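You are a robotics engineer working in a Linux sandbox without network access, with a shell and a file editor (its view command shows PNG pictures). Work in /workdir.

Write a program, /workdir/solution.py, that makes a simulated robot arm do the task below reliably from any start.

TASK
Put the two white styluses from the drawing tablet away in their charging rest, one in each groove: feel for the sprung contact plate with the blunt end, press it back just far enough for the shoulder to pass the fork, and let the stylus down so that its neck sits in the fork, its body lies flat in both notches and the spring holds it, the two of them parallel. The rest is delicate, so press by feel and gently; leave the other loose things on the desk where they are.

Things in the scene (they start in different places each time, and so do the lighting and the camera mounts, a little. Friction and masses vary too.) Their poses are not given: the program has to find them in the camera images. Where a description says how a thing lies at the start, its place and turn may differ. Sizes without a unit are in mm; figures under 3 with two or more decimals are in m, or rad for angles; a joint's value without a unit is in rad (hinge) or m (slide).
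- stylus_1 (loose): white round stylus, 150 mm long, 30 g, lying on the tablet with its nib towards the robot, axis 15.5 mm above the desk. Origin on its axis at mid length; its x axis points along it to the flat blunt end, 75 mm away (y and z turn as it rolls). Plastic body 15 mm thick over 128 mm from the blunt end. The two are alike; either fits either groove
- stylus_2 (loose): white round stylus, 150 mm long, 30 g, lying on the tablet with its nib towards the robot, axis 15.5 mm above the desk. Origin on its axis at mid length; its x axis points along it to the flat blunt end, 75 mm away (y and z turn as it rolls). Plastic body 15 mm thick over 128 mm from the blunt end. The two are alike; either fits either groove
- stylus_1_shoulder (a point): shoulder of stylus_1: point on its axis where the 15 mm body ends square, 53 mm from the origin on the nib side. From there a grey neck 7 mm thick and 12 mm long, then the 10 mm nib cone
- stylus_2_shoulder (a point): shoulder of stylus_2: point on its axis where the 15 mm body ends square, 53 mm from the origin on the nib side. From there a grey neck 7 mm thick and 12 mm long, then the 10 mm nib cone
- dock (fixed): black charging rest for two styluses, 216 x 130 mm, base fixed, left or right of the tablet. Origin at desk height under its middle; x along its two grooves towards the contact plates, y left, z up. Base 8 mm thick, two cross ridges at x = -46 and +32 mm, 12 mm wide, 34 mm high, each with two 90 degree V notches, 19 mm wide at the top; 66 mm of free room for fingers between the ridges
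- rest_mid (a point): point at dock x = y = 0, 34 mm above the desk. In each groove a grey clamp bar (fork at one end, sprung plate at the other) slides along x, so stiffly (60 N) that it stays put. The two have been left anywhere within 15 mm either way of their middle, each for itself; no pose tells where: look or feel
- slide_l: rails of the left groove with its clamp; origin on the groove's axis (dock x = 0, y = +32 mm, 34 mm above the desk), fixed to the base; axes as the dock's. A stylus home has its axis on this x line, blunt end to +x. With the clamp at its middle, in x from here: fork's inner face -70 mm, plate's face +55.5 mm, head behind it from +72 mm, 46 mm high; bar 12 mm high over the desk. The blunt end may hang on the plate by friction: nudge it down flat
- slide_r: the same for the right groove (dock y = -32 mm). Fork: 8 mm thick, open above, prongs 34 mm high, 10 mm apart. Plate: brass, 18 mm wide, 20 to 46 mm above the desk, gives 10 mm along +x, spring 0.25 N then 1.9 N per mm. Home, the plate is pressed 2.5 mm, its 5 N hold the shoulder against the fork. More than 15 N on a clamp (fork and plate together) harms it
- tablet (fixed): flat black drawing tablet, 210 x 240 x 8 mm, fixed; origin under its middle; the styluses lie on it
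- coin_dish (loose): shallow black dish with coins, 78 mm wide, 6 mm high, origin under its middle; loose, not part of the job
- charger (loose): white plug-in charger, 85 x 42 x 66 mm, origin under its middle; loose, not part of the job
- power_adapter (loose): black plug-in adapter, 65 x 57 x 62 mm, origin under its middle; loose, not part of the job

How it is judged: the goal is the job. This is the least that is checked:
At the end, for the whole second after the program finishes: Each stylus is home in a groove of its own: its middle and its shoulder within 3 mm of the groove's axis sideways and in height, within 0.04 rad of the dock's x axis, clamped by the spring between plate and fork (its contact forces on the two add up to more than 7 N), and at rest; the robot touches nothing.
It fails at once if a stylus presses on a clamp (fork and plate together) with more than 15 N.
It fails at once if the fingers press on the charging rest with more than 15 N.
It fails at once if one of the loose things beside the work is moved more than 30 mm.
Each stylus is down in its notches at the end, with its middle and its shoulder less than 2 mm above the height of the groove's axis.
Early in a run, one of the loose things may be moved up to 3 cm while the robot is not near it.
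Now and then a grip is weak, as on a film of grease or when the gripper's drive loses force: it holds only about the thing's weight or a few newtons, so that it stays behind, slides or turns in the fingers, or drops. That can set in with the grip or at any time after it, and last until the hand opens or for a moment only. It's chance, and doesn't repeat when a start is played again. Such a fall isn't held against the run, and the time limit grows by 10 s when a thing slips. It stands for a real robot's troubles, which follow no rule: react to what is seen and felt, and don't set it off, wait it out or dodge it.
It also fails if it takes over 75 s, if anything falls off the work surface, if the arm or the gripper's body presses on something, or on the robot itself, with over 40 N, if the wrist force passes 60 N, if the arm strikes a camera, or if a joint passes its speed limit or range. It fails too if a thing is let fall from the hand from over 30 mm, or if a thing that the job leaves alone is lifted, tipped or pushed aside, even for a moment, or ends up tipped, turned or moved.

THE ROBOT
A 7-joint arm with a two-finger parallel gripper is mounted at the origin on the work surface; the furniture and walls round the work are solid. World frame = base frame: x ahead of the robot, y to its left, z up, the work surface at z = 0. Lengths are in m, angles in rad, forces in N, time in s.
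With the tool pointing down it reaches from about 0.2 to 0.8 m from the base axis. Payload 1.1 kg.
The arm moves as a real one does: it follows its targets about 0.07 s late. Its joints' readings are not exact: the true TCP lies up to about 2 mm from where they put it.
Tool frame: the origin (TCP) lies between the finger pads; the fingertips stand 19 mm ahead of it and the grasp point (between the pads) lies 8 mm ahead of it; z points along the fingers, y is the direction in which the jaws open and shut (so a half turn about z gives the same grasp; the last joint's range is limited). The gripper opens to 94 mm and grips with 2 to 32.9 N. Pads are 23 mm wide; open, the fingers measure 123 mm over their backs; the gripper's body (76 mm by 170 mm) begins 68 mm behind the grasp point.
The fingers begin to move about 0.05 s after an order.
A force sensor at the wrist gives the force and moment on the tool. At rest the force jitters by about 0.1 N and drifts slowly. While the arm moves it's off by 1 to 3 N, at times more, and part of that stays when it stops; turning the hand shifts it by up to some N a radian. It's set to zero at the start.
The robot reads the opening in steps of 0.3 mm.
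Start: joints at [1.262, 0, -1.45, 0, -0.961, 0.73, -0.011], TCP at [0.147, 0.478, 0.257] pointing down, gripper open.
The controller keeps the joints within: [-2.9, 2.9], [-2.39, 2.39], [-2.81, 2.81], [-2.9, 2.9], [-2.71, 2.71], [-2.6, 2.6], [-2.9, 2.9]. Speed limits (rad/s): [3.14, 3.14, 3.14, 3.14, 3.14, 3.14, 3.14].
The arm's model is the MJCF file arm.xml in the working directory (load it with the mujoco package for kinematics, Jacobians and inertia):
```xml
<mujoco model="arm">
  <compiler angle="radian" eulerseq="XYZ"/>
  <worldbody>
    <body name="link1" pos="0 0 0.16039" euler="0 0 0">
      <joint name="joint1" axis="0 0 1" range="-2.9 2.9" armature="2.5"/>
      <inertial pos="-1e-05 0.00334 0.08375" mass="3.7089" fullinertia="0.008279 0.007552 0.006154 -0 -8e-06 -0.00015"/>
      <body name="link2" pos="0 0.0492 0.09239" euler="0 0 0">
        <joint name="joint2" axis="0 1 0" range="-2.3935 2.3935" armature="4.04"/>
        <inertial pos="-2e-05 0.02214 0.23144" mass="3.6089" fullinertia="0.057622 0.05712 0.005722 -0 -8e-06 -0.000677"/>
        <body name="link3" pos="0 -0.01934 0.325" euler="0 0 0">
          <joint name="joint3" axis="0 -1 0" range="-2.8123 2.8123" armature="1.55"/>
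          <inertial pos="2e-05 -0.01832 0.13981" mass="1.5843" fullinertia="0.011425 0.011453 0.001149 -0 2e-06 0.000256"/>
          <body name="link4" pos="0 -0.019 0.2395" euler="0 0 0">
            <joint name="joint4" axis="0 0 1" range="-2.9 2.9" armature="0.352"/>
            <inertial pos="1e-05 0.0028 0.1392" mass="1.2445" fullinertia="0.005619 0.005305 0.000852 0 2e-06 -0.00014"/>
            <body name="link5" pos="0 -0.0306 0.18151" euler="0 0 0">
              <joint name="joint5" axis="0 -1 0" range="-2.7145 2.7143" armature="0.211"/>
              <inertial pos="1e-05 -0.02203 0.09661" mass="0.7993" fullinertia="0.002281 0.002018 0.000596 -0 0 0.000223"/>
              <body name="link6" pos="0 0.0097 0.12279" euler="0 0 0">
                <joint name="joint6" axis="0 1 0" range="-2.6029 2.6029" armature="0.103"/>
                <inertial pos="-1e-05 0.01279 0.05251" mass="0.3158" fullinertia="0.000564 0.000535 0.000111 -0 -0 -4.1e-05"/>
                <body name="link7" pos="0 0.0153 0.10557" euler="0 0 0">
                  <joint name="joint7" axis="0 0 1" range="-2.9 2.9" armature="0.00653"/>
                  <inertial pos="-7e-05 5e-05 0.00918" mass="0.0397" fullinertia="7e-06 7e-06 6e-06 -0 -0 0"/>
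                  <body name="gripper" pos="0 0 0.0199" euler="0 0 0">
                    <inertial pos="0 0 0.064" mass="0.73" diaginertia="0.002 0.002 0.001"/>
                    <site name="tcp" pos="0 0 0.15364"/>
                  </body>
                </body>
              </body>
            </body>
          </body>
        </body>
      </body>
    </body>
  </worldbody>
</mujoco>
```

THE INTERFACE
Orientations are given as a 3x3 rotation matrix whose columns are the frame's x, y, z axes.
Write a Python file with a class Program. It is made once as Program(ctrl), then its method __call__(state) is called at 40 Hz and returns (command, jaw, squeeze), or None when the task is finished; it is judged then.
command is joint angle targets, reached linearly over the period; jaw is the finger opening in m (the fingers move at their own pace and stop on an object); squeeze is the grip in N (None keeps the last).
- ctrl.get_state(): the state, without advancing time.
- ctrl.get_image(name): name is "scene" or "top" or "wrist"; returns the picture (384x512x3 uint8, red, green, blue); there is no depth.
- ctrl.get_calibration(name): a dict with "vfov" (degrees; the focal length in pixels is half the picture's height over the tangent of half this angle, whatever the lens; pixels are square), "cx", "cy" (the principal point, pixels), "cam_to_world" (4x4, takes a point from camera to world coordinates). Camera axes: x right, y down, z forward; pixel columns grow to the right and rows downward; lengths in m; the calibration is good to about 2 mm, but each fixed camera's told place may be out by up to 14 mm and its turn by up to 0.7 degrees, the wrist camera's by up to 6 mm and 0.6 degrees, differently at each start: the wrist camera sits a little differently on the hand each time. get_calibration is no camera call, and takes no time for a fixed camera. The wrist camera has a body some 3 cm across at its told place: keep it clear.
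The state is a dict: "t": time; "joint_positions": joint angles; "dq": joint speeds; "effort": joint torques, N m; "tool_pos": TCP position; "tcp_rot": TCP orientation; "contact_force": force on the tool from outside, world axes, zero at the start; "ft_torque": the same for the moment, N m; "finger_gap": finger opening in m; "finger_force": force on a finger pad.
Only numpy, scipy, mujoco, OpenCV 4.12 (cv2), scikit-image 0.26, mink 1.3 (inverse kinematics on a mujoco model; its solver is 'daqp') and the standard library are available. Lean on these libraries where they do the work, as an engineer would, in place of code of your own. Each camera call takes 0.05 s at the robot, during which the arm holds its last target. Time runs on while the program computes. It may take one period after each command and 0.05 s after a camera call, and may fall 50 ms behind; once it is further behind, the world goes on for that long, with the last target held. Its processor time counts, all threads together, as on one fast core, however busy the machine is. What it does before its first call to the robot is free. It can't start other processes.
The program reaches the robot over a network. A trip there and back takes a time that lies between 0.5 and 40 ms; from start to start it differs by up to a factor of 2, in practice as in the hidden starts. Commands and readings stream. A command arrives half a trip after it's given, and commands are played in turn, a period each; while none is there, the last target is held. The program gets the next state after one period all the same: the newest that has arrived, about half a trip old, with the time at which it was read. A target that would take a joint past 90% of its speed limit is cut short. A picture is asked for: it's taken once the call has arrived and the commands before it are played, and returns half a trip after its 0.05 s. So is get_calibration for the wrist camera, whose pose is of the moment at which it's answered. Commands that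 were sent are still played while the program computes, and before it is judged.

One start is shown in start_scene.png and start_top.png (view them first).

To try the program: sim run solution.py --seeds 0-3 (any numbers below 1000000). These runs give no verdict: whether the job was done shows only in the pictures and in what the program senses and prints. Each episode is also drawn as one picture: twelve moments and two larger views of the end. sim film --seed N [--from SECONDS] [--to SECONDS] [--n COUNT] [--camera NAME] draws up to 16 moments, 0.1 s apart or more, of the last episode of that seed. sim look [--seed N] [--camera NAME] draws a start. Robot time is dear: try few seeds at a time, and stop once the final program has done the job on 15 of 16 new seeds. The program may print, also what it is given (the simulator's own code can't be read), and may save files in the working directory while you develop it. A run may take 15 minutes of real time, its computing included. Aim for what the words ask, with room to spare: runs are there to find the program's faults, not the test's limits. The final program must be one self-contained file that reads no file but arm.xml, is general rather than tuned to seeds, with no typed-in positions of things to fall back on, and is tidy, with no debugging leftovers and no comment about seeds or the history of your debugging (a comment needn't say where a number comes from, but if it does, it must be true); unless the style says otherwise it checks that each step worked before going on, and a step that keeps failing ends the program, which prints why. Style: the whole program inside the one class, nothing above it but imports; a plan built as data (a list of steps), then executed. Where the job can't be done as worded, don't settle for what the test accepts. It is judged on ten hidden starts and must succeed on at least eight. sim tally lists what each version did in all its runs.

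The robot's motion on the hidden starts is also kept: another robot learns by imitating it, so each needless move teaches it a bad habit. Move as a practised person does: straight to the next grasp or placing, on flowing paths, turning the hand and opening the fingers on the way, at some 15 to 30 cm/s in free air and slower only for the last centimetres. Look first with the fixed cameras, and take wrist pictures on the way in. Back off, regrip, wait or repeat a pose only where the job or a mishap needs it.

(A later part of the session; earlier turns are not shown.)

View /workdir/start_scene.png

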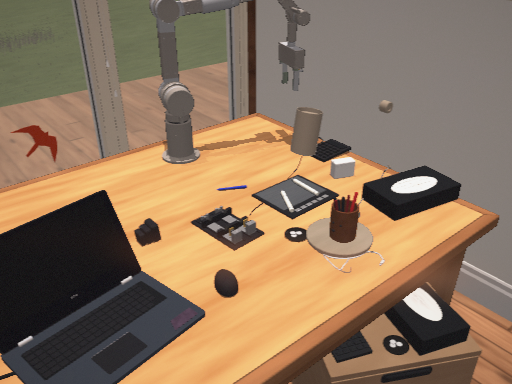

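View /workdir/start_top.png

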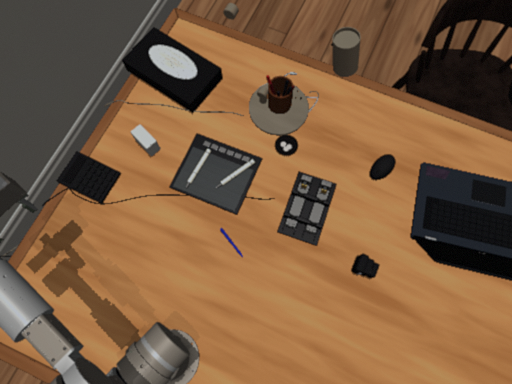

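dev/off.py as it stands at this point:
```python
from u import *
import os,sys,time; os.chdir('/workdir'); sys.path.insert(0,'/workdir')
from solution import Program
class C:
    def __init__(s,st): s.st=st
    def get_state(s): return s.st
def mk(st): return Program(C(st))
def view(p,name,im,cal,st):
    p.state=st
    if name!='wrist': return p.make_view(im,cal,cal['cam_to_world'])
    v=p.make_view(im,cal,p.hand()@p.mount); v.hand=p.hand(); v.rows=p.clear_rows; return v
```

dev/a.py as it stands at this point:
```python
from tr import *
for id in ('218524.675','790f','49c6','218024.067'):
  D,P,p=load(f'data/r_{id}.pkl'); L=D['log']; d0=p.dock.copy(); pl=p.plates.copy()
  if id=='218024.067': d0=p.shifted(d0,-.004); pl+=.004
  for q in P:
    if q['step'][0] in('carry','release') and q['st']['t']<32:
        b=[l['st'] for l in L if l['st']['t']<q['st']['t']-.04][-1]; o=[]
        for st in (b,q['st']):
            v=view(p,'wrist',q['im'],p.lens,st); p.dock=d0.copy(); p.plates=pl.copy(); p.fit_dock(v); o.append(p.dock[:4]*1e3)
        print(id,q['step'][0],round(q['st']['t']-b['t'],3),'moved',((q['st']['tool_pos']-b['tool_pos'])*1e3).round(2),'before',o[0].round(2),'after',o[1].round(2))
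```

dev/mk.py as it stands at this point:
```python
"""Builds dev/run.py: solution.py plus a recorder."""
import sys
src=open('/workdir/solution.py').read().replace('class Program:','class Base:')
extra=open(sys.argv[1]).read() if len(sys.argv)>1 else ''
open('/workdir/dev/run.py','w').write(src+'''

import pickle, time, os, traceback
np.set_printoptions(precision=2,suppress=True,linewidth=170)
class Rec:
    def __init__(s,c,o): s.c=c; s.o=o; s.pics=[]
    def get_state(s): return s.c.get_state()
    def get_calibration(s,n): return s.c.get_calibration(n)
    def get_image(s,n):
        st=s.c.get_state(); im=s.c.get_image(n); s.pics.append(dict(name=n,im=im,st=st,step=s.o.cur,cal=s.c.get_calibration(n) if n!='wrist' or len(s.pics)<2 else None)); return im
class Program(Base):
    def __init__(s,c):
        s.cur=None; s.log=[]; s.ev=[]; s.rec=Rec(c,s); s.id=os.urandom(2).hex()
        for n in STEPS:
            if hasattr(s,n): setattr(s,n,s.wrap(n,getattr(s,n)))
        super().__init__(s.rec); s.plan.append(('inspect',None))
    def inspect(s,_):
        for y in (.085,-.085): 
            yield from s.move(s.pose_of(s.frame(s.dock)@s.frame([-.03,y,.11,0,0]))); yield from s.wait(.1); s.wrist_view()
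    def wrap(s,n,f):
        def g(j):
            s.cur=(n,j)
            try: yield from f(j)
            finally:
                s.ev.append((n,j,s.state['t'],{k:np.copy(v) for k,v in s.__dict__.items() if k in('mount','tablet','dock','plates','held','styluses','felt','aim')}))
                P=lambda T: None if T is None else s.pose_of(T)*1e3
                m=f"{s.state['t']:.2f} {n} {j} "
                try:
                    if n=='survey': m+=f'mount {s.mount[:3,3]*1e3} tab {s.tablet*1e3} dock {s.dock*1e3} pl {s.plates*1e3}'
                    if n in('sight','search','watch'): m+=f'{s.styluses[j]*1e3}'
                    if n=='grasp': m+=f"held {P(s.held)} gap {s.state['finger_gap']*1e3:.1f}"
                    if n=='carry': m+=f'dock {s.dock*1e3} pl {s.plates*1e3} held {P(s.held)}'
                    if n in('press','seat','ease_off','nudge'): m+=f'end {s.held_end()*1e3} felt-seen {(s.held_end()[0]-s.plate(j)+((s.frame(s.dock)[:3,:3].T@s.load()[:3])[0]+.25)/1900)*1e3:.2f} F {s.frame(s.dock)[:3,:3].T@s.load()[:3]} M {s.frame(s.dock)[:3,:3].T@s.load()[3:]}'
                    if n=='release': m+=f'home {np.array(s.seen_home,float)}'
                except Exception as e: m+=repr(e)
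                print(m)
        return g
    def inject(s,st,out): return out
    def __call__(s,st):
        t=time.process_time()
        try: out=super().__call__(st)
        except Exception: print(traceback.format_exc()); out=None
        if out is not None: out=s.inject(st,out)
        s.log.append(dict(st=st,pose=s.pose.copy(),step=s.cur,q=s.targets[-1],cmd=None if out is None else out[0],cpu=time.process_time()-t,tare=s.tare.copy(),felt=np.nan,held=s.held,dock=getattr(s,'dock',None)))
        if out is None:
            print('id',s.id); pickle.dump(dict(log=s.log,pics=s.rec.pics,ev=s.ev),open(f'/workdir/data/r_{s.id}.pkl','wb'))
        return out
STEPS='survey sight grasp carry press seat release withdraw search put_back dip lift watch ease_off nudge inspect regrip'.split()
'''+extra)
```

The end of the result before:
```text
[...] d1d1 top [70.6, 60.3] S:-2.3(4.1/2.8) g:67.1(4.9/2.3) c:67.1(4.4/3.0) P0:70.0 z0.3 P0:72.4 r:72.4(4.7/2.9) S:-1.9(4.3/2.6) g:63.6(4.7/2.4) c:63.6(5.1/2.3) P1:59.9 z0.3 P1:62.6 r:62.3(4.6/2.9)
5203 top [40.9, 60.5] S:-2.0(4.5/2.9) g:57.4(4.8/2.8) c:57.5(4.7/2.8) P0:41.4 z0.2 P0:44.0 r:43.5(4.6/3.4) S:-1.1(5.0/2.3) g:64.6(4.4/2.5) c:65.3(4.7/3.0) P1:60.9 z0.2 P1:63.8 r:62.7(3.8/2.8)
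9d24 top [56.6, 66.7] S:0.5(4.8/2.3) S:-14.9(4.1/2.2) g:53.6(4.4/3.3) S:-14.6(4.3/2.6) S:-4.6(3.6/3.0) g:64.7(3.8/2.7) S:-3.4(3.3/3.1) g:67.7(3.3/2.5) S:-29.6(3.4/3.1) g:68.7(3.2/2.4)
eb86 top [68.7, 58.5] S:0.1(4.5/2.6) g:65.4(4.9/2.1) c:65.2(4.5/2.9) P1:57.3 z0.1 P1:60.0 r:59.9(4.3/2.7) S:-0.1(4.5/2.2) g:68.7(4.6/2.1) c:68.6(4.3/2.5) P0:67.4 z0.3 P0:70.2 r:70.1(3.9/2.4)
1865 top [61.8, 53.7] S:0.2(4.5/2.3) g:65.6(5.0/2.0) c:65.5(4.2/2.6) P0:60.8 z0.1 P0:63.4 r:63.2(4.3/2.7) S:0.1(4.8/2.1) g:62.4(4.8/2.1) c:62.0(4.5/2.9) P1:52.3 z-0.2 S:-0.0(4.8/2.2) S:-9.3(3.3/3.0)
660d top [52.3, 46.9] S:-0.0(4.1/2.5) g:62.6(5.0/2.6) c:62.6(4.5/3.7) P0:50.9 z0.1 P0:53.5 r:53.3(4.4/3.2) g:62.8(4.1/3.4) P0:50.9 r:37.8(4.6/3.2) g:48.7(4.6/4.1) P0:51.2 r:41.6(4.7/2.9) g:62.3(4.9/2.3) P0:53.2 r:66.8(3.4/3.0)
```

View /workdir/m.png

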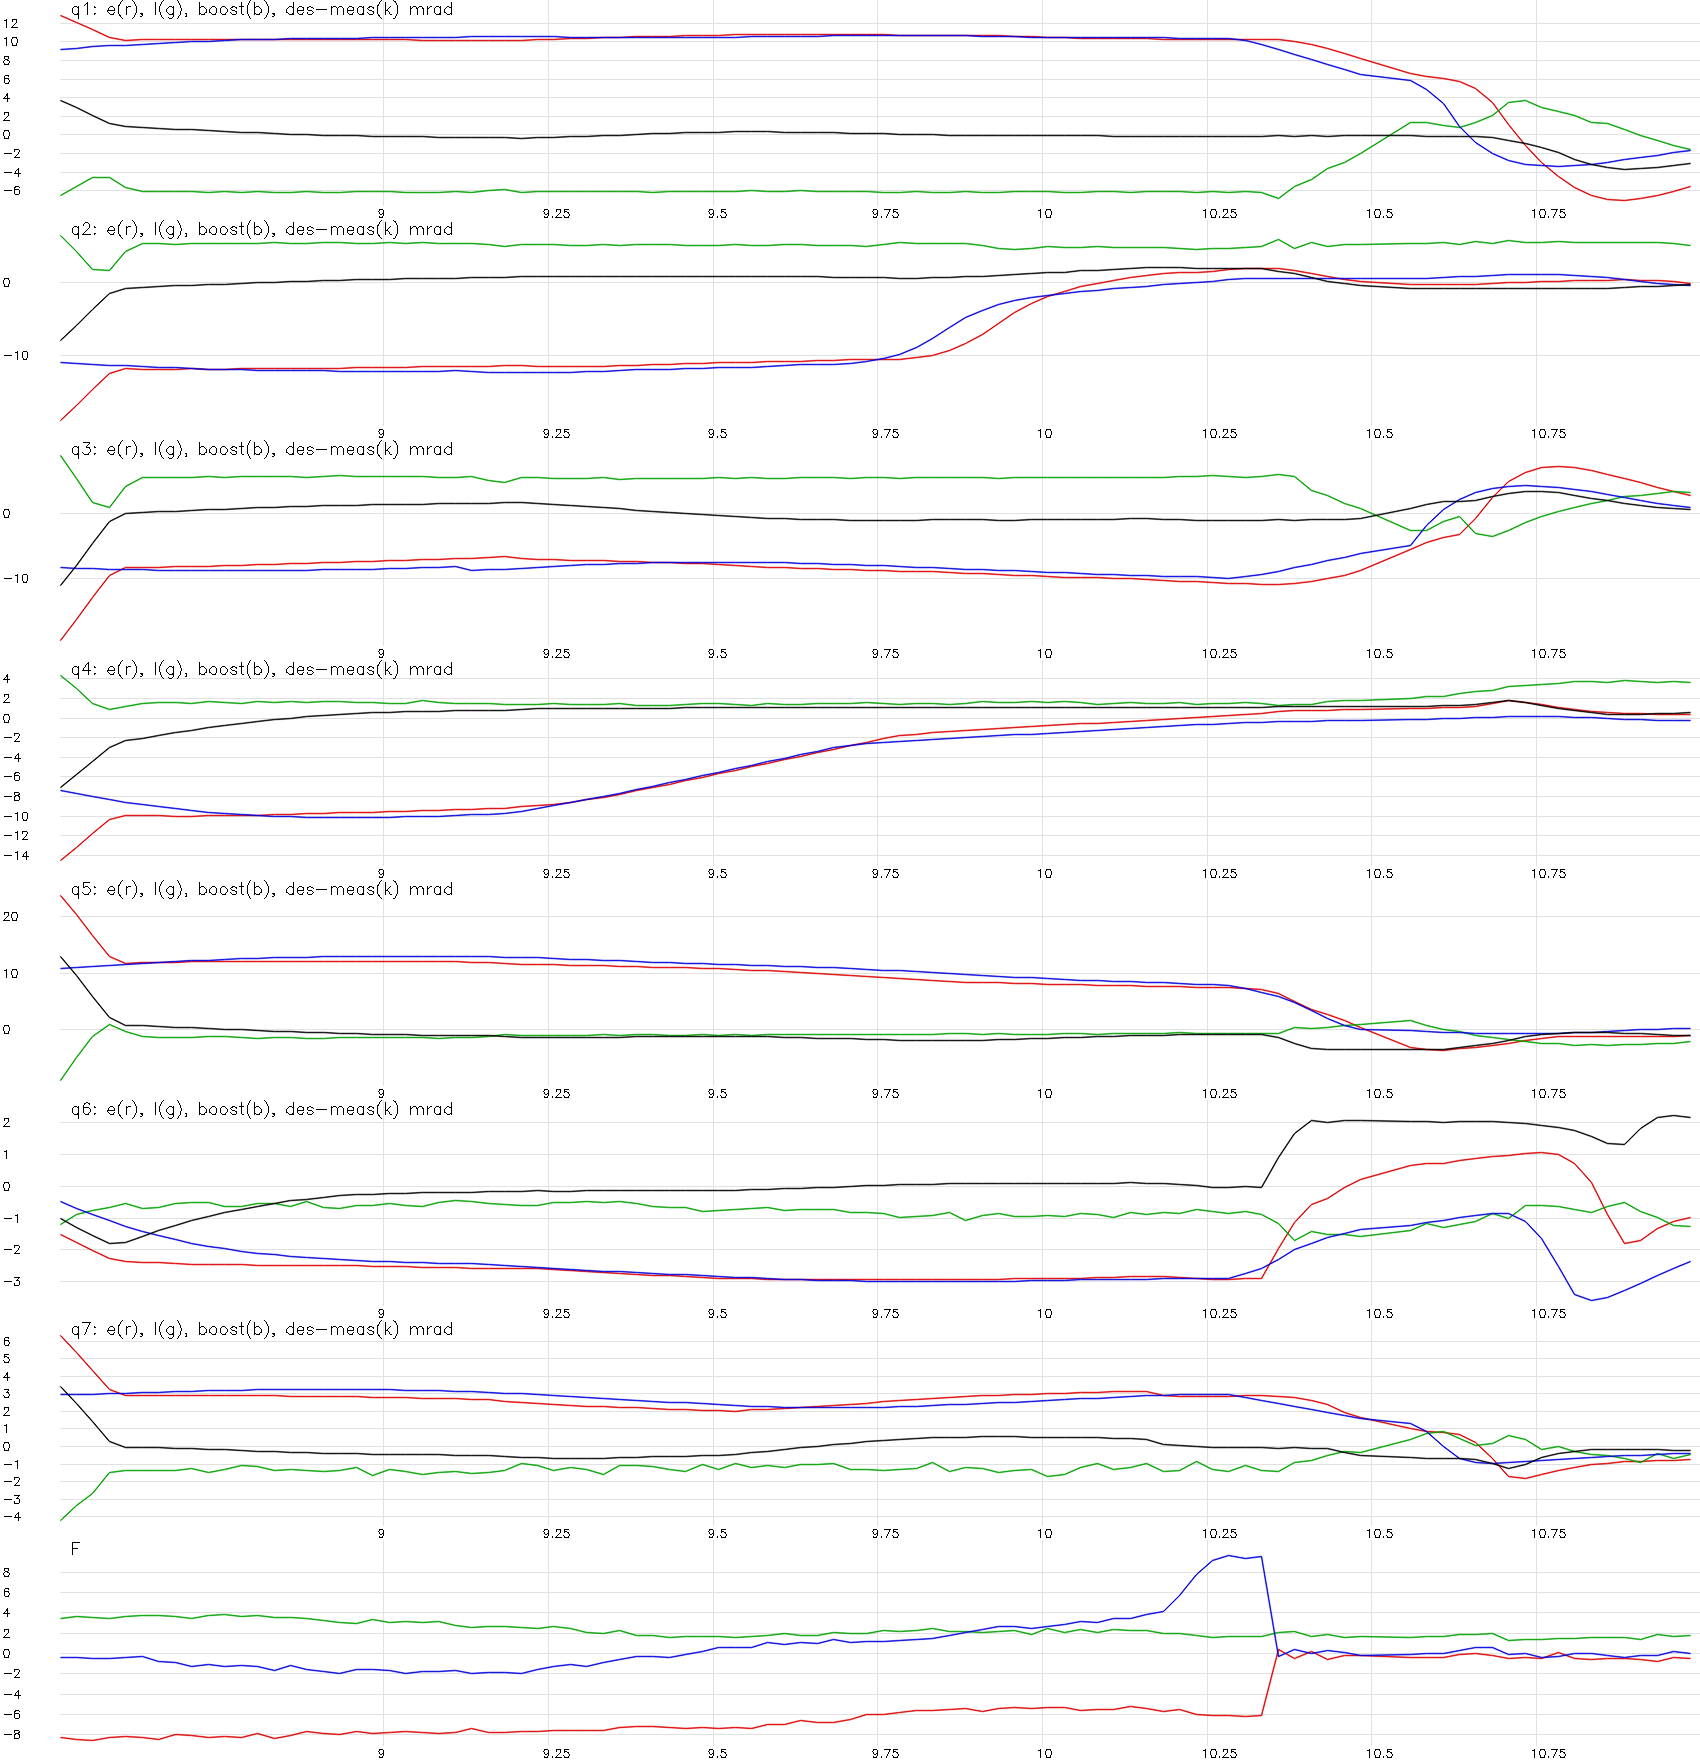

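```bash
cd /workdir; python dev/mk.py;  sim run dev/run.py --seeds 7-10 | grep -v "inspect\|withdraw\|drawn\| dip "; cd dev; python tr.py 4
```

```text
seed 7: ran (23.12 s, 0.28 s of it while the program computed)
  peaks (forces smoothed over 0.04 s; joint_speed as a share of its limit): {'wrist_N': 9.46, 'joint_speed': 0.32}
  printed:
    2.88 survey None TypeError("can't multiply sequence by non-int of type 'float'")
    2.88 sight 0 [ 552.89   54.44   14.74 -366.32    0.  ]
    4.39 grasp 0 held [ 68.22   0.   -13.75   0.     0.  ] gap 14.5
    6.14 carry 0 TypeError("can't multiply sequence by non-int of type 'float'")
    7.94 press 0 end [ 69.62 -31.64  35.63  -0.46  69.59] felt-seen -0.23 F [-7.35 -0.12  0.53] M [-0.05  1.36 -0.03]
    9.72 seat 0 end [ 69.37 -32.34  34.5   -0.39   0.54] felt-seen 0.11 F [-6.21  1.93  6.83] M [ 0.3   1.17 -0.01]
    9.92 release 0 home [2.62 2.33 4.4 ]
    11.99 sight 1 [579.45 163.1   14.74  41.33   0.  ]
    13.07 grasp 1 held [ 64.46   0.   -13.17   0.     0.  ] gap 14.5
    14.94 carry 1 TypeError("can't multiply sequence by non-int of type 'float'")
    16.74 press 1 end [59.5  32.36 35.7  -0.25 69.39] felt-seen -0.39 F [-7.47 -0.37  0.65] M [-0.06  1.31 -0.01]
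    18.77 seat 1 end [58.9  31.72 34.12 -0.39  0.73] felt-seen -0.01 F [-5.61  1.12  5.77] M [ 0.17  1.03 -0.  ]
    18.97 release 1 home [2.62 2.29 4.44]
    id 60bf
seed 8: ran (24.12 s, 0.43 s of it while the program computed)
  peaks (forces smoothed over 0.04 s; joint_speed as a share of its limit): {'wrist_N': 11.96, 'joint_speed': 0.25}
  printed:
    3.46 survey None TypeError("can't multiply sequence by non-int of type 'float'")
    3.46 sight 0 [560.47 -54.95  15.07  91.76   0.  ]
    5.04 grasp 0 held [ 62.51   0.   -13.65   0.     0.  ] gap 14.5
    6.67 carry 0 TypeError("can't multiply sequence by non-int of type 'float'")
    8.47 press 0 end [54.42 31.6  35.65  0.22 69.53] felt-seen -0.12 F [-7.23  0.11  0.13] M [0.05 1.33 0.01]
    10.59 seat 0 end [53.93 32.44 33.7   0.54  0.12] felt-seen -0.11 F [-6.28 -1.32 10.54] M [-0.2   1.19  0.03]
    10.79 release 0 home [2.6  2.35 4.16]
    12.79 sight 1 [ 558.62 -170.95   15.07 -114.71    0.  ]
    13.87 grasp 1 held [ 61.19   0.   -13.49   0.     0.  ] gap 14.5
    15.70 carry 1 TypeError("can't multiply sequence by non-int of type 'float'")
    17.52 press 1 end [ 49.28 -32.3   35.63   0.23  69.72] felt-seen -0.09 F [-7.27  0.5   0.66] M [0.15 1.3  0.03]
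    19.57 seat 1 end [ 48.85 -31.75  34.25   0.25   0.38] felt-seen 0.49 F [-5.36 -0.72  5.6 ] M [-0.11  1.07  0.02]
    19.77 release 1 home [2.55 2.3  4.12]
    id be59
seed 9: ran (24.31 s, 0.34 s of it while the program computed)
  peaks (forces smoothed over 0.04 s; joint_speed as a share of its limit): {'wrist_N': 10.15, 'joint_speed': 0.24}
  printed:
    3.45 survey None TypeError("can't multiply sequence by non-int of type 'float'")
    3.45 sight 0 [522.3  -83.87  15.47 511.69   0.  ]
    5.00 grasp 0 held [ 65.51   0.   -13.72   0.     0.  ] gap 14.5
    6.67 carry 0 TypeError("can't multiply sequence by non-int of type 'float'")
    8.47 press 0 end [64.4  31.87 35.48 -0.2  70.24] felt-seen -0.05 F [-7.14 -1.26  1.03] M [-0.26  1.28 -0.07]
    10.53 seat 0 end [63.97 31.93 34.11  0.46 -0.19] felt-seen 0.31 F [-5.66  0.5   5.76] M [ 0.09  1.09 -0.  ]
    10.72 release 0 home [2.59 2.44 4.27]
    12.85 sight 1 [ 541.89 -214.89   15.47 -109.6     0.  ]
    13.93 grasp 1 held [ 62.85   0.   -13.38   0.     0.  ] gap 14.5
    15.85 carry 1 TypeError("can't multiply sequence by non-int of type 'float'")
    17.70 press 1 end [ 56.05 -32.22  35.47  -0.07  70.44] felt-seen 0.06 F [-7.23  0.67  1.48] M [0.12 1.28 0.04]
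    19.75 seat 1 end [ 55.52 -31.94  34.19   0.17  -0.18] felt-seen 0.07 F [-6.22  1.21  8.53] M [ 0.17  1.22 -0.01]
    19.95 release 1 home [2.54 2.42 4.18]
    id 844e
seed 10: ran (1.56 s, 0.16 s of it while the program computed)
  peaks (forces smoothed over 0.04 s; joint_speed as a share of its limit): {'wrist_N': 0.01, 'joint_speed': 0.0}
  printed:
    0.05 survey None AttributeError("'Program' object has no attribute 'tablet'")
    Stopping: 'survey' failed for good: the tablet or the rest is not to be seen
    id 32e6
4 run
Traceback (most recent call last):
  File "/workdir/dev/tr.py", line 22, in <module>
    D,P,p=load(f); o=[]
          ~~~~^^^
  File "/workdir/dev/tr.py", line 5, in load
    e=D['ev'][-1][3]; p.dock,p.plates,p.tablet=e['dock'],e['plates'],e['tablet']; return D,P,p
                                               ~^^^^^^^^
KeyError: 'dock'
```

```bash
cd /workdir/dev; sed -i 's/{s.plates\*1e3}/{np.array(s.plates)*1e3}/g' mk.py; cat > a.py <<'E'
from off import *
T=[];W=[]
for f in sorted(glob.glob('data/r_????.pkl'),key=os.path.getmtime)[-12:]:
    D=pickle.load(open(f,'rb')); P=D['pics']; p=mk(P[0]['st']); v=view(p,'top',P[0]['im'],P[0]['cal'],P[0]['st']); print(f,np.percentile(v.warm[::8,::8],85))
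    T.append(np.vstack([P[0]['im'][60:290,120:390,::-1],np.dstack([v.wood[60:290,120:390]*255]*3).astype('u1')]))
cv2.imwrite('m.png',np.vstack([np.hstack(T[:6]),np.hstack(T[6:])]))
E
python a.py
```

View /workdir/m.png

```text
data/r_19f4.pkl 99.0
data/r_1299.pkl 92.0
data/r_d1d1.pkl 94.0
data/r_5203.pkl 95.3501
data/r_9d24.pkl 85.0
data/r_eb86.pkl 82.3501
data/r_1865.pkl 96.0
data/r_660d.pkl 100.0
data/r_32e6.pkl 99.0
data/r_60bf.pkl 85.0
data/r_be59.pkl 100.0
data/r_844e.pkl 96.0
```

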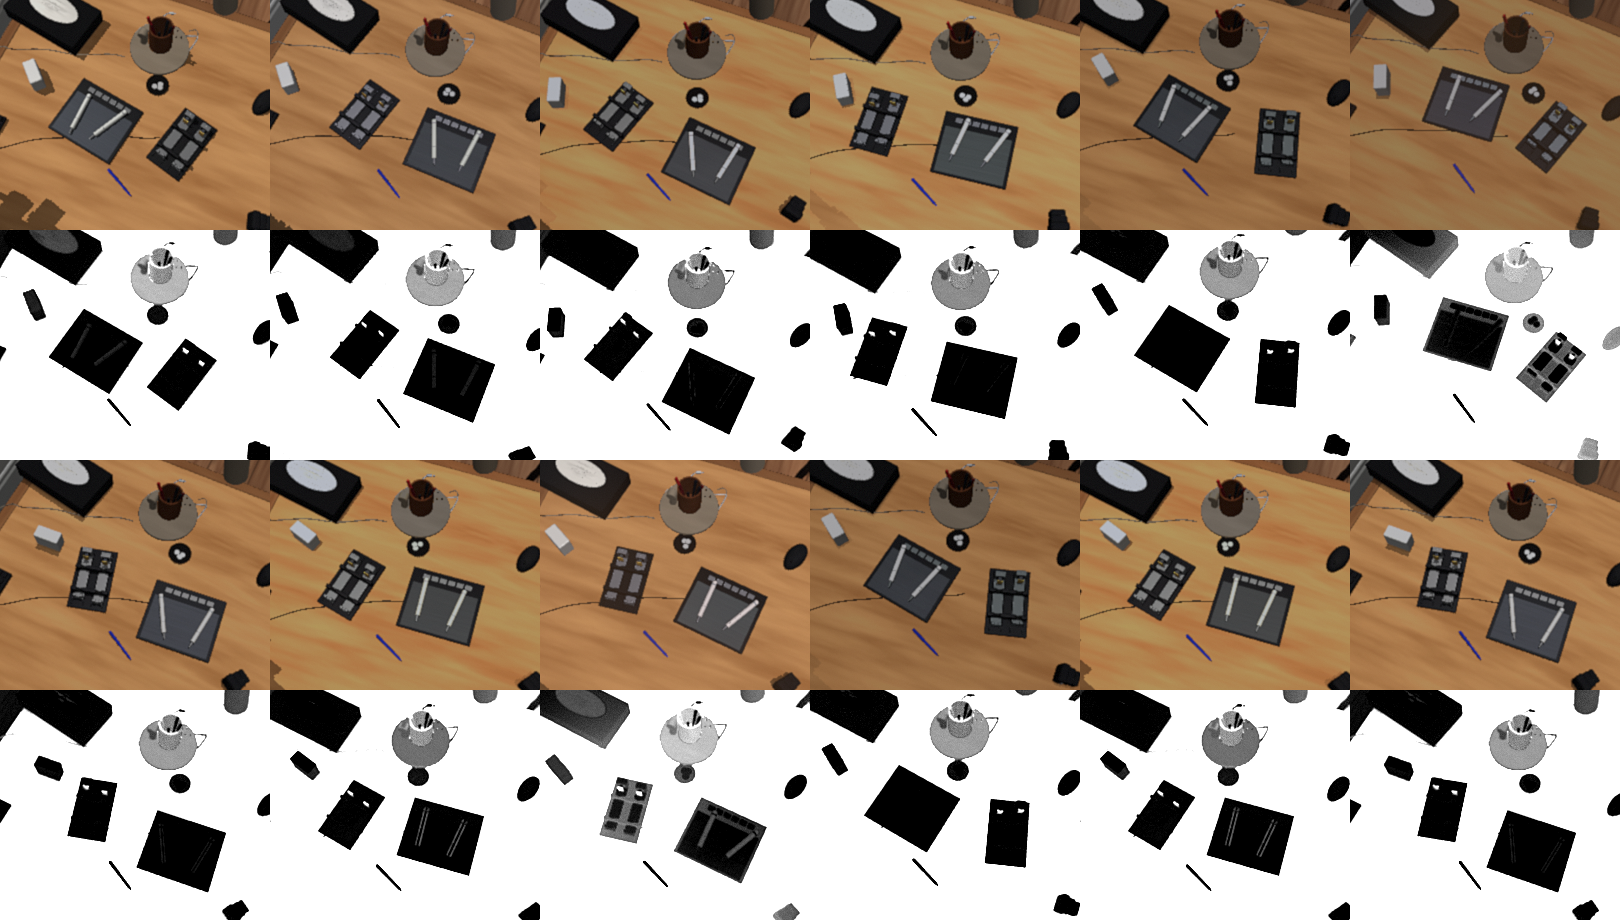

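```bash
cd /workdir; cat -n solution.py | sed -n 1,430p
```

```bash
cd /workdir; cat -n solution.py | sed -n 430,900p
```

```bash
cd /workdir; cat dev/mk.py; cat dev/u.py; cat dev/v.py; cat dev/off.py; ls -lt data | head -40; sim tally
```

```text
     1	import collections
     2	import itertools
     3	import types
     4	
     5	import cv2
     6	import mink
     7	import mujoco
     8	import numpy as np
     9	from scipy.interpolate import BPoly
    10	from scipy.ndimage import gaussian_filter, gaussian_filter1d
    11	from scipy.optimize import least_squares
    12	from scipy.spatial.transform import Rotation
    13	
    14	
    15	class Program:
    16	    """Puts the two styluses from the tablet into their charging rest.
    17	
    18	    Frames are 4x4 matrices. A pose is (x, y, z, yaw, pitch): a frame whose x axis points to a
    19	    stylus's blunt end, which a positive pitch lowers. The hand frame is the tool frame turned
    20	    into that sense (z up), so the wrist camera watches the blunt end.
    21	    """
    22	
    23	    DT = 0.025
    24	
    25	    # Stylus, tablet and rest (m, N). A slab is (middle x, half length, half width).
    26	    RADIUS, BODY, NECK_RADIUS, RING = 0.0075, 0.128, 0.0035, (0.010, 0.014)
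    27	    TABLET, BASE, SLAB = (0.0, 0.105, 0.120), (0.004, 0.108, 0.065), 0.008
    28	    RIM_Z, RIM_RADIUS, BUTTON_ROW_X = 0.003, 0.0043, 0.079
    29	    GROOVE_Y, GROOVE_Z, RIDGE_X = (0.032, -0.032), 0.034, (-0.046, 0.032)
    30	    PLATE_X, PLATE_TOP, PLATE_THICK, FORK_TO_PLATE = 0.0555, 0.046, 0.003, 0.1255
    31	    PRELOAD, SPRING, HOME_PRESS = 0.25, 1900.0, 0.0025
    32	
    33	    # Hand
    34	    TOOL_TO_HAND = np.diag([-1.0, 1.0, -1.0, 1.0])
    35	    FINGERTIP = 0.019
    36	    BRACKET_HOLES = np.array([[0.05026, 0.00805, 0.08241], [0.05010, -0.00788, 0.08229],
    37	                              [0.03576, 0.00818, 0.08898], [0.03584, -0.00781, 0.08924]])
    38	    SQUEEZE, JAW_OPEN, JAW_CLEAR = 30.0, 0.036, 0.028
    39	
    40	    # Joint servos: stiffness, the lead that their damping gives, and dry friction
    41	    SERVO_KP = np.array([1600.0, 2060.0, 1150.0, 400.0, 400.0, 360.0, 143.0])
    42	    SERVO_LEAD = np.array([0.072, 0.073, 0.061, 0.033, 0.033, 0.03, 0.03])
    43	    FRICTION = np.array([7.8, 9.4, 5.6, 1.1, 1.15, 0.7, 0.18])
    44	
    45	    # Technique
    46	    SPEED = 0.27            # in free air
    47	    TIP_GAP = 0.002         # fingertips over whatever lies under them
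    48	    CARRY_RISE = 0.028      # carried stylus over the groove's axis
    49	    ENTRY_RISE = 0.0025     # blunt end over the axis as it meets the plate
    50	    TILT = 0.065            # keeps the body over the fork meanwhile
    51	    LAST_TILT = 0.004       # the blunt end goes down a little ahead of the nib
    52	    PASS_PRESS = 0.0039     # plate travel at which the tilted shoulder clears the fork
    53	    SEAT_FORCE = 5.0
    54	    SURE = 3.0              # least score of a blunt end that is really there
    55	    FINGER_ROOM = (-0.022, 0.012)   # where the hand may be between the ridges, with a stylus home
    56	
    57	    JOB = ("sight", "grasp", "carry", "dip", "press", "seat", "release")
    58	    REMEDIES = {
    59	        "lost": ("search", "sight", "watch") + JOB[1:],
    60	        "loose": ("sight", "watch") + JOB[1:],
    61	        "askew": ("put_back", "sight", "watch") + JOB[1:],
    62	        "stuck": ("ease_off", "release", "nudge"),
    63	        "unclamped": ("grasp", "lift", "press", "seat", "release"),
    64	        "proud": ("nudge",),
    65	    }
    66	    TRIES = 5
    67	
    68	    class Mishap(Exception):
    69	        """A step's check failed; `remedy` names the steps that replace the rest of its job."""
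    70	
    71	        def __init__(self, why, remedy=None):
    72	            super().__init__(why)
    73	            self.remedy = remedy
    74	
    75	    def __init__(self, ctrl):
    76	        self.ctrl = ctrl
    77	        self.arm = mink.Configuration(mujoco.MjModel.from_xml_path("arm.xml"))
    78	        self.reach = mink.FrameTask("tcp", "site", 1.0, 0.5, lm_damping=1e-6)
    79	        self.posture = mink.PostureTask(self.arm.model, [1e-4, 1e-4, 1e-4, 2e-2, 1e-4, 2e-3, 1e-4])
    80	
    81	        self.state = ctrl.get_state()
    82	        self.arm.update(np.array(self.state["joint_positions"]))
    83	        self.posture.set_target(self.arm.q)
    84	        self.targets = collections.deque([self.arm.q] * 4, maxlen=4)
    85	        self.slip_way, self.wound, self.boost = np.zeros((3, 7))
    86	        self.pose, self.stride = self.pose_of(self.hand()), np.zeros(5)
    87	        self.jaw = self.state["finger_gap"]
    88	        self.loads, self.tare = collections.deque(maxlen=5), np.zeros(6)
    89	        self.holding = False
    90	        self.held = None        # frame of the held stylus's blunt end in the hand frame
    91	        self.view = None        # a wrist view that the next step can use
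    92	
    93	        self.plan = [("survey", None)] + [(step, job) for job in range(2) for step in self.JOB] + [("withdraw", None)]
    94	        self.run = self.execute()
    95	
    96	    def __call__(self, state):
    97	        self.state = state
    98	        self.loads.append(np.r_[state["contact_force"], state["ft_torque"]])
    99	        return next(self.run, None)
   100	
   101	    def execute(self):
   102	        """Work through the plan, splicing in a remedy where a step fails."""
   103	        failures = collections.Counter()
   104	        while self.plan:
   105	            step, job = self.plan.pop(0)
   106	            try:
   107	                yield from getattr(self, step)(job)
   108	            except self.Mishap as mishap:
   109	                if self.holding:
   110	                    self.styluses[job] = self.shifted(self.pose_of(self.hand() @ self.held), -self.BODY / 2)
   111	                    self.holding = mishap.remedy in ("askew", "stuck")
   112	                yield from self.brake()
   113	                failures[step, job] += 1
   114	                if mishap.remedy is None or failures[step, job] >= self.TRIES:
   115	                    print(f"Stopping: '{step}' failed for good: {mishap}")
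   116	                    return
   117	                print(f"'{step}' failed: {mishap}")
   118	                self.plan = [(s, job) for s in self.REMEDIES[mishap.remedy]] + [p for p in self.plan if p[1] != job]
   119	
   120	    # ------------------------------------------------------------------ the job's steps
   121	
   122	    def survey(self, _):
   123	        """Find tablet, rest and styluses from above; refine from the wrist on the way in."""
   124	        top = self.fixed_view("top")
   125	        self.lens = self.ctrl.get_calibration("wrist")
   126	        self.mount, self.clear_rows = np.linalg.inv(self.hand()) @ np.array(self.lens["cam_to_world"]), None
   127	        holes = self.find_holes(self.wrist_view())
   128	        self.tablet, self.dock = self.find_slab(top, self.TABLET), self.find_slab(top, self.BASE)
   129	        self.plates = [self.find_plate(top, groove) for groove in range(2)]
   130	        if None in self.plates:
   131	            raise self.Mishap("the rest's plates are not to be seen")
   132	        lying = self.frame(self.shifted(self.tablet, 0, self.SLAB + self.RADIUS))
   133	        self.styluses = self.find_styluses(top, lying, 0.12, 1.0)[:2]
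   134	        if len(self.styluses) < 2:
   135	            raise self.Mishap("two styluses are not to be seen on the tablet")
   136	        # The stylus nearer the rest goes first, into the far groove: neither is carried over the other.
   137	        self.styluses.sort(key=lambda pose: np.linalg.norm(pose[:2] - self.dock[:2]))
   138	        self.grooves = (1, 0) if self.local(self.dock, self.tablet[:3])[1] > 0 else (0, 1)
   139	
   140	        look = (self.tablet + self.styluses[0]) / 2
   141	        look[2:] = 0.18, self.styluses[0][3], 0
   142	        self.jaw = self.JAW_OPEN
   143	        yield from self.move(self.shifted(look, -0.06))
   144	        rough = self.tablet.copy()
   145	        self.view = self.wrist_view()
   146	        self.fit_tablet(self.view, holes)
   147	        for pose in [self.dock] + self.styluses:
   148	            pose[:3] += self.tablet[:3] - rough[:3]
   149	
   150	    def sight(self, job):
   151	        """Fix the stylus's place with the wrist camera."""
   152	        if self.view is None:
   153	            look = self.shifted(self.resting(self.styluses[job], job) * [1, 1, 1, 1, 0], -0.02, 0.085)
   154	            self.check_reach(look)
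   155	            self.jaw = self.JAW_CLEAR
   156	            yield from self.move(look, [self.raised(0.08), self.raised(0.10), look])
   157	            self.view = self.wrist_view()
   158	        view, self.view = self.view, None
   159	        self.locate(view, job)
   160	
   161	    def grasp(self, job):
   162	        """Grip the body near its middle, and note how the stylus sits in the hand."""
   163	        stylus = self.styluses[job]
   164	        ahead, grip, straddle = self.choose_grip(job)
   165	        if straddle is not None:
   166	            above = self.shifted(straddle, 0, 0.008)
   167	            yield from self.descend(above, 0.04, "loose")
   168	            yield from self.creep(straddle)
   169	            yield from self.creep(np.r_[grip[:2], self.pose[2:]], speed=0.03)
   170	            yield from self.creep(grip)
   171	        elif self.pose[2] - grip[2] < 0.02:
   172	            yield from self.move(grip)
   173	        else:
   174	            self.jaw = self.JAW_OPEN
   175	            yield from self.descend(grip, 0.06, "loose")
   176	        self.zero_load()
   177	        self.jaw = 0.0
   178	        for _ in range(30):
   179	            yield self.command(self.pose)
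   180	            if self.state["finger_force"] > 0.6 * self.SQUEEZE:
   181	                break
   182	        if self.state["finger_gap"] < self.RADIUS:
   183	            raise self.Mishap("the fingers closed on nothing", "loose")
   184	        view = self.wrist_view()
   185	        self.held = self.frame([self.BODY / 2 - ahead, 0, self.local(self.pose_of(view.hand), stylus[:3])[2], 0, 0])
   186	        score, slid = self.find_end(view, view.hand @ self.held, 0.015)
   187	        self.held[0, 3] += slid
   188	        self.holding = True
   189	        hand_when_home = self.plate(job) + self.HOME_PRESS - self.held[0, 3]
   190	        if (score < self.SURE or straddle is not None or abs(stylus[4]) > 0.1
   191	                or not self.FINGER_ROOM[0] < hand_when_home < self.FINGER_ROOM[1]):
   192	            raise self.Mishap("this grip will not do for the rest", "askew")
   193	
   194	    def carry(self, job):
   195	        """Bring the stylus over its groove, and look at both."""
   196	        over = self.in_groove(job, self.plate(job) - 0.010, 0, self.CARRY_RISE, 0)
   197	        yield from self.move(over, [self.raised(over[2] + 0.005), self.between(over, 0.15, 0.025),
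   198	                                    self.between(over, 0.85, 0.01)])
   199	        view = self.wrist_view()
   200	        self.fit_dock(view)
   201	        score, slid = self.find_end(view, view.hand @ self.held, 0.015)
   202	        plate = self.find_plate(view, self.grooves[job])
   203	        if score < self.SURE or abs(slid) > 0.0015 or plate is None:
   204	            raise self.Mishap("the stylus has shifted in the fingers", "askew")
   205	        self.plates[self.grooves[job]] = plate
   206	
   207	    def dip(self, job):
   208	        """Lower the stylus, blunt end first, to just in front of the plate."""
   209	        entry = self.in_groove(job, self.plate(job) - 0.003, 0, self.ENTRY_RISE, self.TILT)
   210	        yield from self.descend(entry, 0.01, "stuck", speed=0.08, limit=3.5)
   211	        self.zero_load()
   212	
   213	    def lift(self, job):
   214	        """Raise a stylus that was gripped afresh in its groove clear of notches and fork."""
   215	        self.take_aim(job)
   216	        start = self.aim.copy()
   217	        for u in np.linspace(0, 1, 16):
   218	            self.aim[1:] = start[1:] + u * ([0, self.ENTRY_RISE, self.TILT] - start[1:])
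   219	            yield from self.feel(job, 0.5)
   220	
   221	    def press(self, job):
   222	        """Feel for the plate and press it back."""
   223	        self.take_aim(job)
   224	        wanted = self.spring_force(self.PASS_PRESS)
   225	        for _ in range(160):
   226	            push, _, _ = yield from self.feel(job, wanted)
   227	            if push > wanted - 0.6:
   228	                return
   229	            self.check_slide(job, push)
   230	        raise self.Mishap("the plate does not give as it should", "stuck")
   231	
   232	    def seat(self, job):
   233	        """Keep the plate pressed and let the nib end down; then ease off and push the body into its notches."""
   234	        for u in np.linspace(0, 1, 40):
   235	            self.aim[3] = self.LAST_TILT + (self.TILT - self.LAST_TILT) * (1 + np.cos(np.pi * u)) / 2
   236	            push, _, _ = yield from self.feel(job, self.spring_force(self.PASS_PRESS))
   237	            self.check_slide(job, push)
   238	            if push < self.spring_force(self.HOME_PRESS):
   239	                raise self.Mishap("the spring pushed the stylus back", "stuck")
   240	        rise = yield from self.bear_down(job, self.spring_force(self.HOME_PRESS) + 0.6, self.SEAT_FORCE, -0.003)
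   241	        if not -0.002 < rise < 0.002:
   242	            raise self.Mishap("the notches were not felt where they are", "stuck")
   243	
   244	    def release(self, job):
   245	        """Let go, and check that the spring holds the stylus."""
   246	        self.jaw, self.holding = self.JAW_CLEAR, False
   247	        yield from self.wait(0.2)
   248	        view = self.wrist_view()
   249	        plate = self.find_plate(view, self.grooves[job])
   250	        groove = self.frame(self.dock) @ self.frame([self.plate(job), self.GROOVE_Y[self.grooves[job]], self.GROOVE_Z, 0, 0])
   251	        score, end = self.find_end(view, groove, 0.015)
   252	        self.seen_home = plate and (plate - self.plate(job)) * 1e3, end * 1e3, score
   253	        if plate is not None and abs(plate - self.plate(job) - self.HOME_PRESS) < 0.001:
   254	            self.styluses[job] = self.shifted(self.pose_of(groove), self.HOME_PRESS - self.BODY / 2)
   255	        elif score > self.SURE and end < 0.001:
   256	            self.styluses[job] = self.resting(self.shifted(self.pose_of(groove), min(end, 0) - self.BODY / 2), job)
   257	            raise self.Mishap("the spring does not hold the stylus", "unclamped")
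   258	        else:
   259	            raise self.Mishap("the stylus is not in its groove", "loose")
   260	
   261	    def withdraw(self, _):
   262	        yield from self.move(self.raised(0.12))
   263	
   264	    # ------------------------------------------------------------------ remedies
   265	
   266	    def search(self, job):
   267	        """Look for a dropped stylus from higher up, and failing that with the top camera."""
   268	        last = self.styluses[job] * [1, 1, 0, 1, 0]
   269	        look = self.shifted(last, -0.07, 0.2)
   270	        self.check_reach(look)
   271	        self.jaw = self.JAW_CLEAR
   272	        yield from self.move(look, [self.raised(0.09), self.raised(0.12)])
   273	        plane = self.frame(self.shifted(last, 0, 0.02))
   274	        view = self.wrist_view()
   275	        for pose in self.unclaimed(self.find_styluses(view, plane, 0.2, np.pi / 2), job)[:3]:
   276	            ways = [self.trace(view, pose + [0, 0, 0, turn, 0], job) for turn in (0, -np.copysign(np.pi, pose[3]))]
   277	            if ways[0][1] is not None:
   278	                reversed_ = ways[1][0] > max(ways[0][0] + 0.7, self.SURE + 0.5)
   279	                self.styluses[job] = ways[int(reversed_)][1]
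   280	                return
   281	        found = self.unclaimed(self.find_styluses(self.fixed_view("top"), plane, 0.35, np.pi / 2), job)
   282	        found = [pose for pose in found if 0.25 < np.linalg.norm(pose[:2]) < 0.76]
   283	        if not found:
   284	            raise self.Mishap("the stylus is nowhere to be seen within reach", "lost")
   285	        self.styluses[job] = found[0]
   286	
   287	    def watch(self, job):
   288	        """After a mishap the stylus may still be rolling: look until it lies still."""
   289	        for _ in range(12):
   290	            before = self.styluses[job]
   291	            yield from self.wait(0.2)
   292	            self.locate(self.wrist_view(), job)
   293	            if np.linalg.norm(self.styluses[job][:2] - before[:2]) < 0.001:
   294	                return
   295	        raise self.Mishap("the stylus does not come to rest", "loose")
   296	
   297	    def put_back(self, job):
   298	        """Lay a badly held stylus on a free part of the tablet, to grip it afresh."""
   299	        spots = [self.pose_of(self.frame(self.tablet) @ self.frame([-0.01, y, self.SLAB + self.RADIUS, 0, 0]))
   300	                 for y in (-0.07, 0.0, 0.07)]
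   301	        spot = min(spots, key=lambda pose: np.linalg.norm(pose[:2] - self.pose[:2])
   302	                   + (np.linalg.norm(pose[:2] - self.styluses[1 - job][:2]) < 0.075))
   303	        down = self.pose_of(self.frame(self.shifted(spot, self.BODY / 2)) @ np.linalg.inv(self.held))
   304	        above = self.shifted(down, 0, 0.02)
   305	        yield from self.move(above, [self.raised(0.10), self.raised(0.10), self.shifted(above, 0, 0.08)], soft=True)
   306	        yield from self.creep(down, speed=0.025, limit=6.0)
   307	        self.jaw, self.holding = self.JAW_CLEAR, False
   308	        self.styluses[job] = spot
   309	        yield from self.wait(0.2)
   310	
   311	    def ease_off(self, job):
   312	        """Take the load off the spring and lower the stylus until the rest bears it."""
   313	        self.take_aim(job)
   314	        start = self.aim[0]
   315	        for _ in range(60):
   316	            self.aim[3] -= np.clip(self.aim[3] - 0.04, 0, 0.002)
   317	            push, _, up = yield from self.feel(job, 0.3, 2.0)
   318	            if push < 1.2 and (1.0 < up < 4.0 or self.aim[2] < 0) or self.aim[0] < start - 0.008:
   319	                return
   320	
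   321	    def nudge(self, job):
   322	        """Push a clamped stylus flat with the shut fingertips."""
   323	        self.held = self.frame([0, 0, -self.FINGERTIP - self.RADIUS, 0, 0])
   324	        self.aim = np.array([np.mean(self.RIDGE_X), 0.0, 0.005, 0.0])
   325	        over = self.in_groove(job, *self.aim)
   326	        yield from self.move(over, [self.raised(over[2])], speed=0.1)
   327	        self.jaw = 0.0
   328	        yield from self.wait(0.3)
   329	        self.zero_load()
   330	        rise = yield from self.bear_down(job, 0.5, 7.0, -0.005)
   331	        yield from self.move(self.shifted(self.pose, 0, 0.012), speed=0.1)
   332	        if rise > 0:
   333	            raise self.Mishap("the stylus does not go down flat", "proud")
   334	
   335	    # ------------------------------------------------------------------ feel
   336	
   337	    def plate(self, job):
   338	        return self.plates[self.grooves[job]]
   339	
   340	    def spring_force(self, travel):
   341	        return self.PRELOAD + self.SPRING * travel
   342	
   343	    def zero_load(self):
   344	        self.tare = np.mean(self.loads, axis=0)
   345	
   346	    def load(self):
   347	        """The force and moment on the hand since it was last zeroed."""
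   348	        return (self.loads[-1] + self.loads[-2]) / 2 - self.tare
   349	
   350	    def held_end(self):
   351	        """The pose of the held stylus's blunt end in the rest's frame, by the joint readings."""
   352	        return self.pose_of(np.linalg.inv(self.frame(self.dock)) @ self.hand() @ self.held)
   353	
   354	    def take_aim(self, job):
   355	        """Start force control from the present target: the blunt end's (x, aside, rise, tilt) in the groove."""
   356	        x, y, z, _, tilt = self.pose_of(np.linalg.inv(self.frame(self.dock)) @ self.frame(self.pose) @ self.held)
   357	        self.aim = np.array([x, y - self.GROOVE_Y[self.grooves[job]], z - self.GROOVE_Z, tilt])
   358	
   359	    def check_grip(self):
   360	        if self.holding and self.state["finger_gap"] < self.RADIUS:
   361	            flung = np.linalg.norm(self.stride[:2]) > 0.1 * self.DT
   362	            raise self.Mishap("the stylus slipped out of the fingers", "lost" if flung else "loose")
   363	
   364	    def check_reach(self, pose):
   365	        turn = abs(pose[3] - np.arctan2(pose[1], pose[0]))
   366	        if not 0.22 < np.linalg.norm(pose[:2]) < 0.78 or turn > 2.8:
   367	            raise self.Mishap("the stylus lies out of the arm's reach")
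   368	
   369	    def check_slide(self, job, push):
   370	        """The hand must not have gone much further than the spring's force accounts for."""
   371	        end = self.held_end()[0]
   372	        if end - self.plate(job) - push / self.SPRING > 0.004 or end - self.held[0, 3] > self.FINGER_ROOM[1] + 0.0015:
   373	            raise self.Mishap("the stylus slides in the fingers", "stuck")
   374	
   375	    def feel(self, job, push, down=None):
   376	        """One period of force control in the groove; returns the forces (back, sideways, up) that are felt.
   377	
   378	        The hand seeks `push` along the groove and gives way sideways. It seeks `down` on the
   379	        notches if that is given, and else only gives way upwards.
   380	        """
   381	        self.check_grip()
   382	        force = self.frame(self.dock)[:3, :3].T @ self.load()[:3] * [-1, 1, 1]
   383	        gain = 0.0028 if force[2] < 3.5 else 0.001
   384	        self.aim[0] += self.DT * np.clip(gain * (push - force[0]), -0.012, 0.012)
   385	        self.aim[1] += self.DT * 0.001 * (force[1] - np.clip(force[1], -1, 1))
   386	        if down is None:
   387	            self.aim[2] += self.DT * 0.002 * max(force[2] - 3.5, 0)
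   388	        else:
   389	            self.aim[2] += self.DT * np.clip((0.0008 if force[2] > 1 else 0.003) * (force[2] - down), -0.006, 0.006)
   390	        contact = np.clip((np.linalg.norm(force) - 3) / 2, 0, 1)
   391	        yield self.command(self.in_groove(job, *self.aim), contact, blocked=down is not None and 2.5 < force[2] and down > 2.5)
   392	        return force
   393	
   394	    def bear_down(self, job, push, down, lowest):
   395	        """Push down in the groove until that force is met; returns the height over the groove's axis."""
   396	        firm, rise = 0, np.inf
   397	        for _ in range(160):
   398	            _, _, up = yield from self.feel(job, push, down + 1.5)
   399	            firm += up > down
   400	            rise = self.held_end()[2] - self.GROOVE_Z
   401	            if firm > 2 or rise < lowest:
   402	                break
   403	        return rise
   404	
   405	    def recoil(self):
   406	        """Stop at once: take the target back to where the hand is."""
   407	        self.pose = self.pose_of(self.hand())
   408	        yield self.command(self.pose)
   409	
   410	    def descend(self, goal, over, remedy, speed=SPEED, limit=7.0):
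   411	        """Come down on `goal` from `over` above it, and stop if something is in the way."""
   412	        self.zero_load()
   413	        bends = [self.shifted(goal, 0, over)] + [self.shifted(goal, 0, over / 2)] * (over > 0.02)
   414	        for command in self.move(goal, bends, speed, soft=True):
   415	            yield command
   416	            if np.linalg.norm(self.load()[:3]) > limit:
   417	                yield from self.recoil()
   418	                raise self.Mishap("something was in the way", remedy)
   419	
   420	    def creep(self, goal, speed=0.012, limit=2.5):
   421	        """Move slowly and straight towards `goal`, as far as nothing is in the way."""
   422	        start = self.pose
   423	        self.zero_load()
   424	        for u in np.linspace(0, 1, 1 + int(np.linalg.norm(goal[:3] - start[:3]) / speed / self.DT))[1:]:
   425	            yield self.command(start + u * (goal - start))
   426	            if np.linalg.norm(self.load()[:3]) > limit:
   427	                yield from self.recoil()
   428	                return
   429	
   430	    # ------------------------------------------------------------------ where things can lie
```

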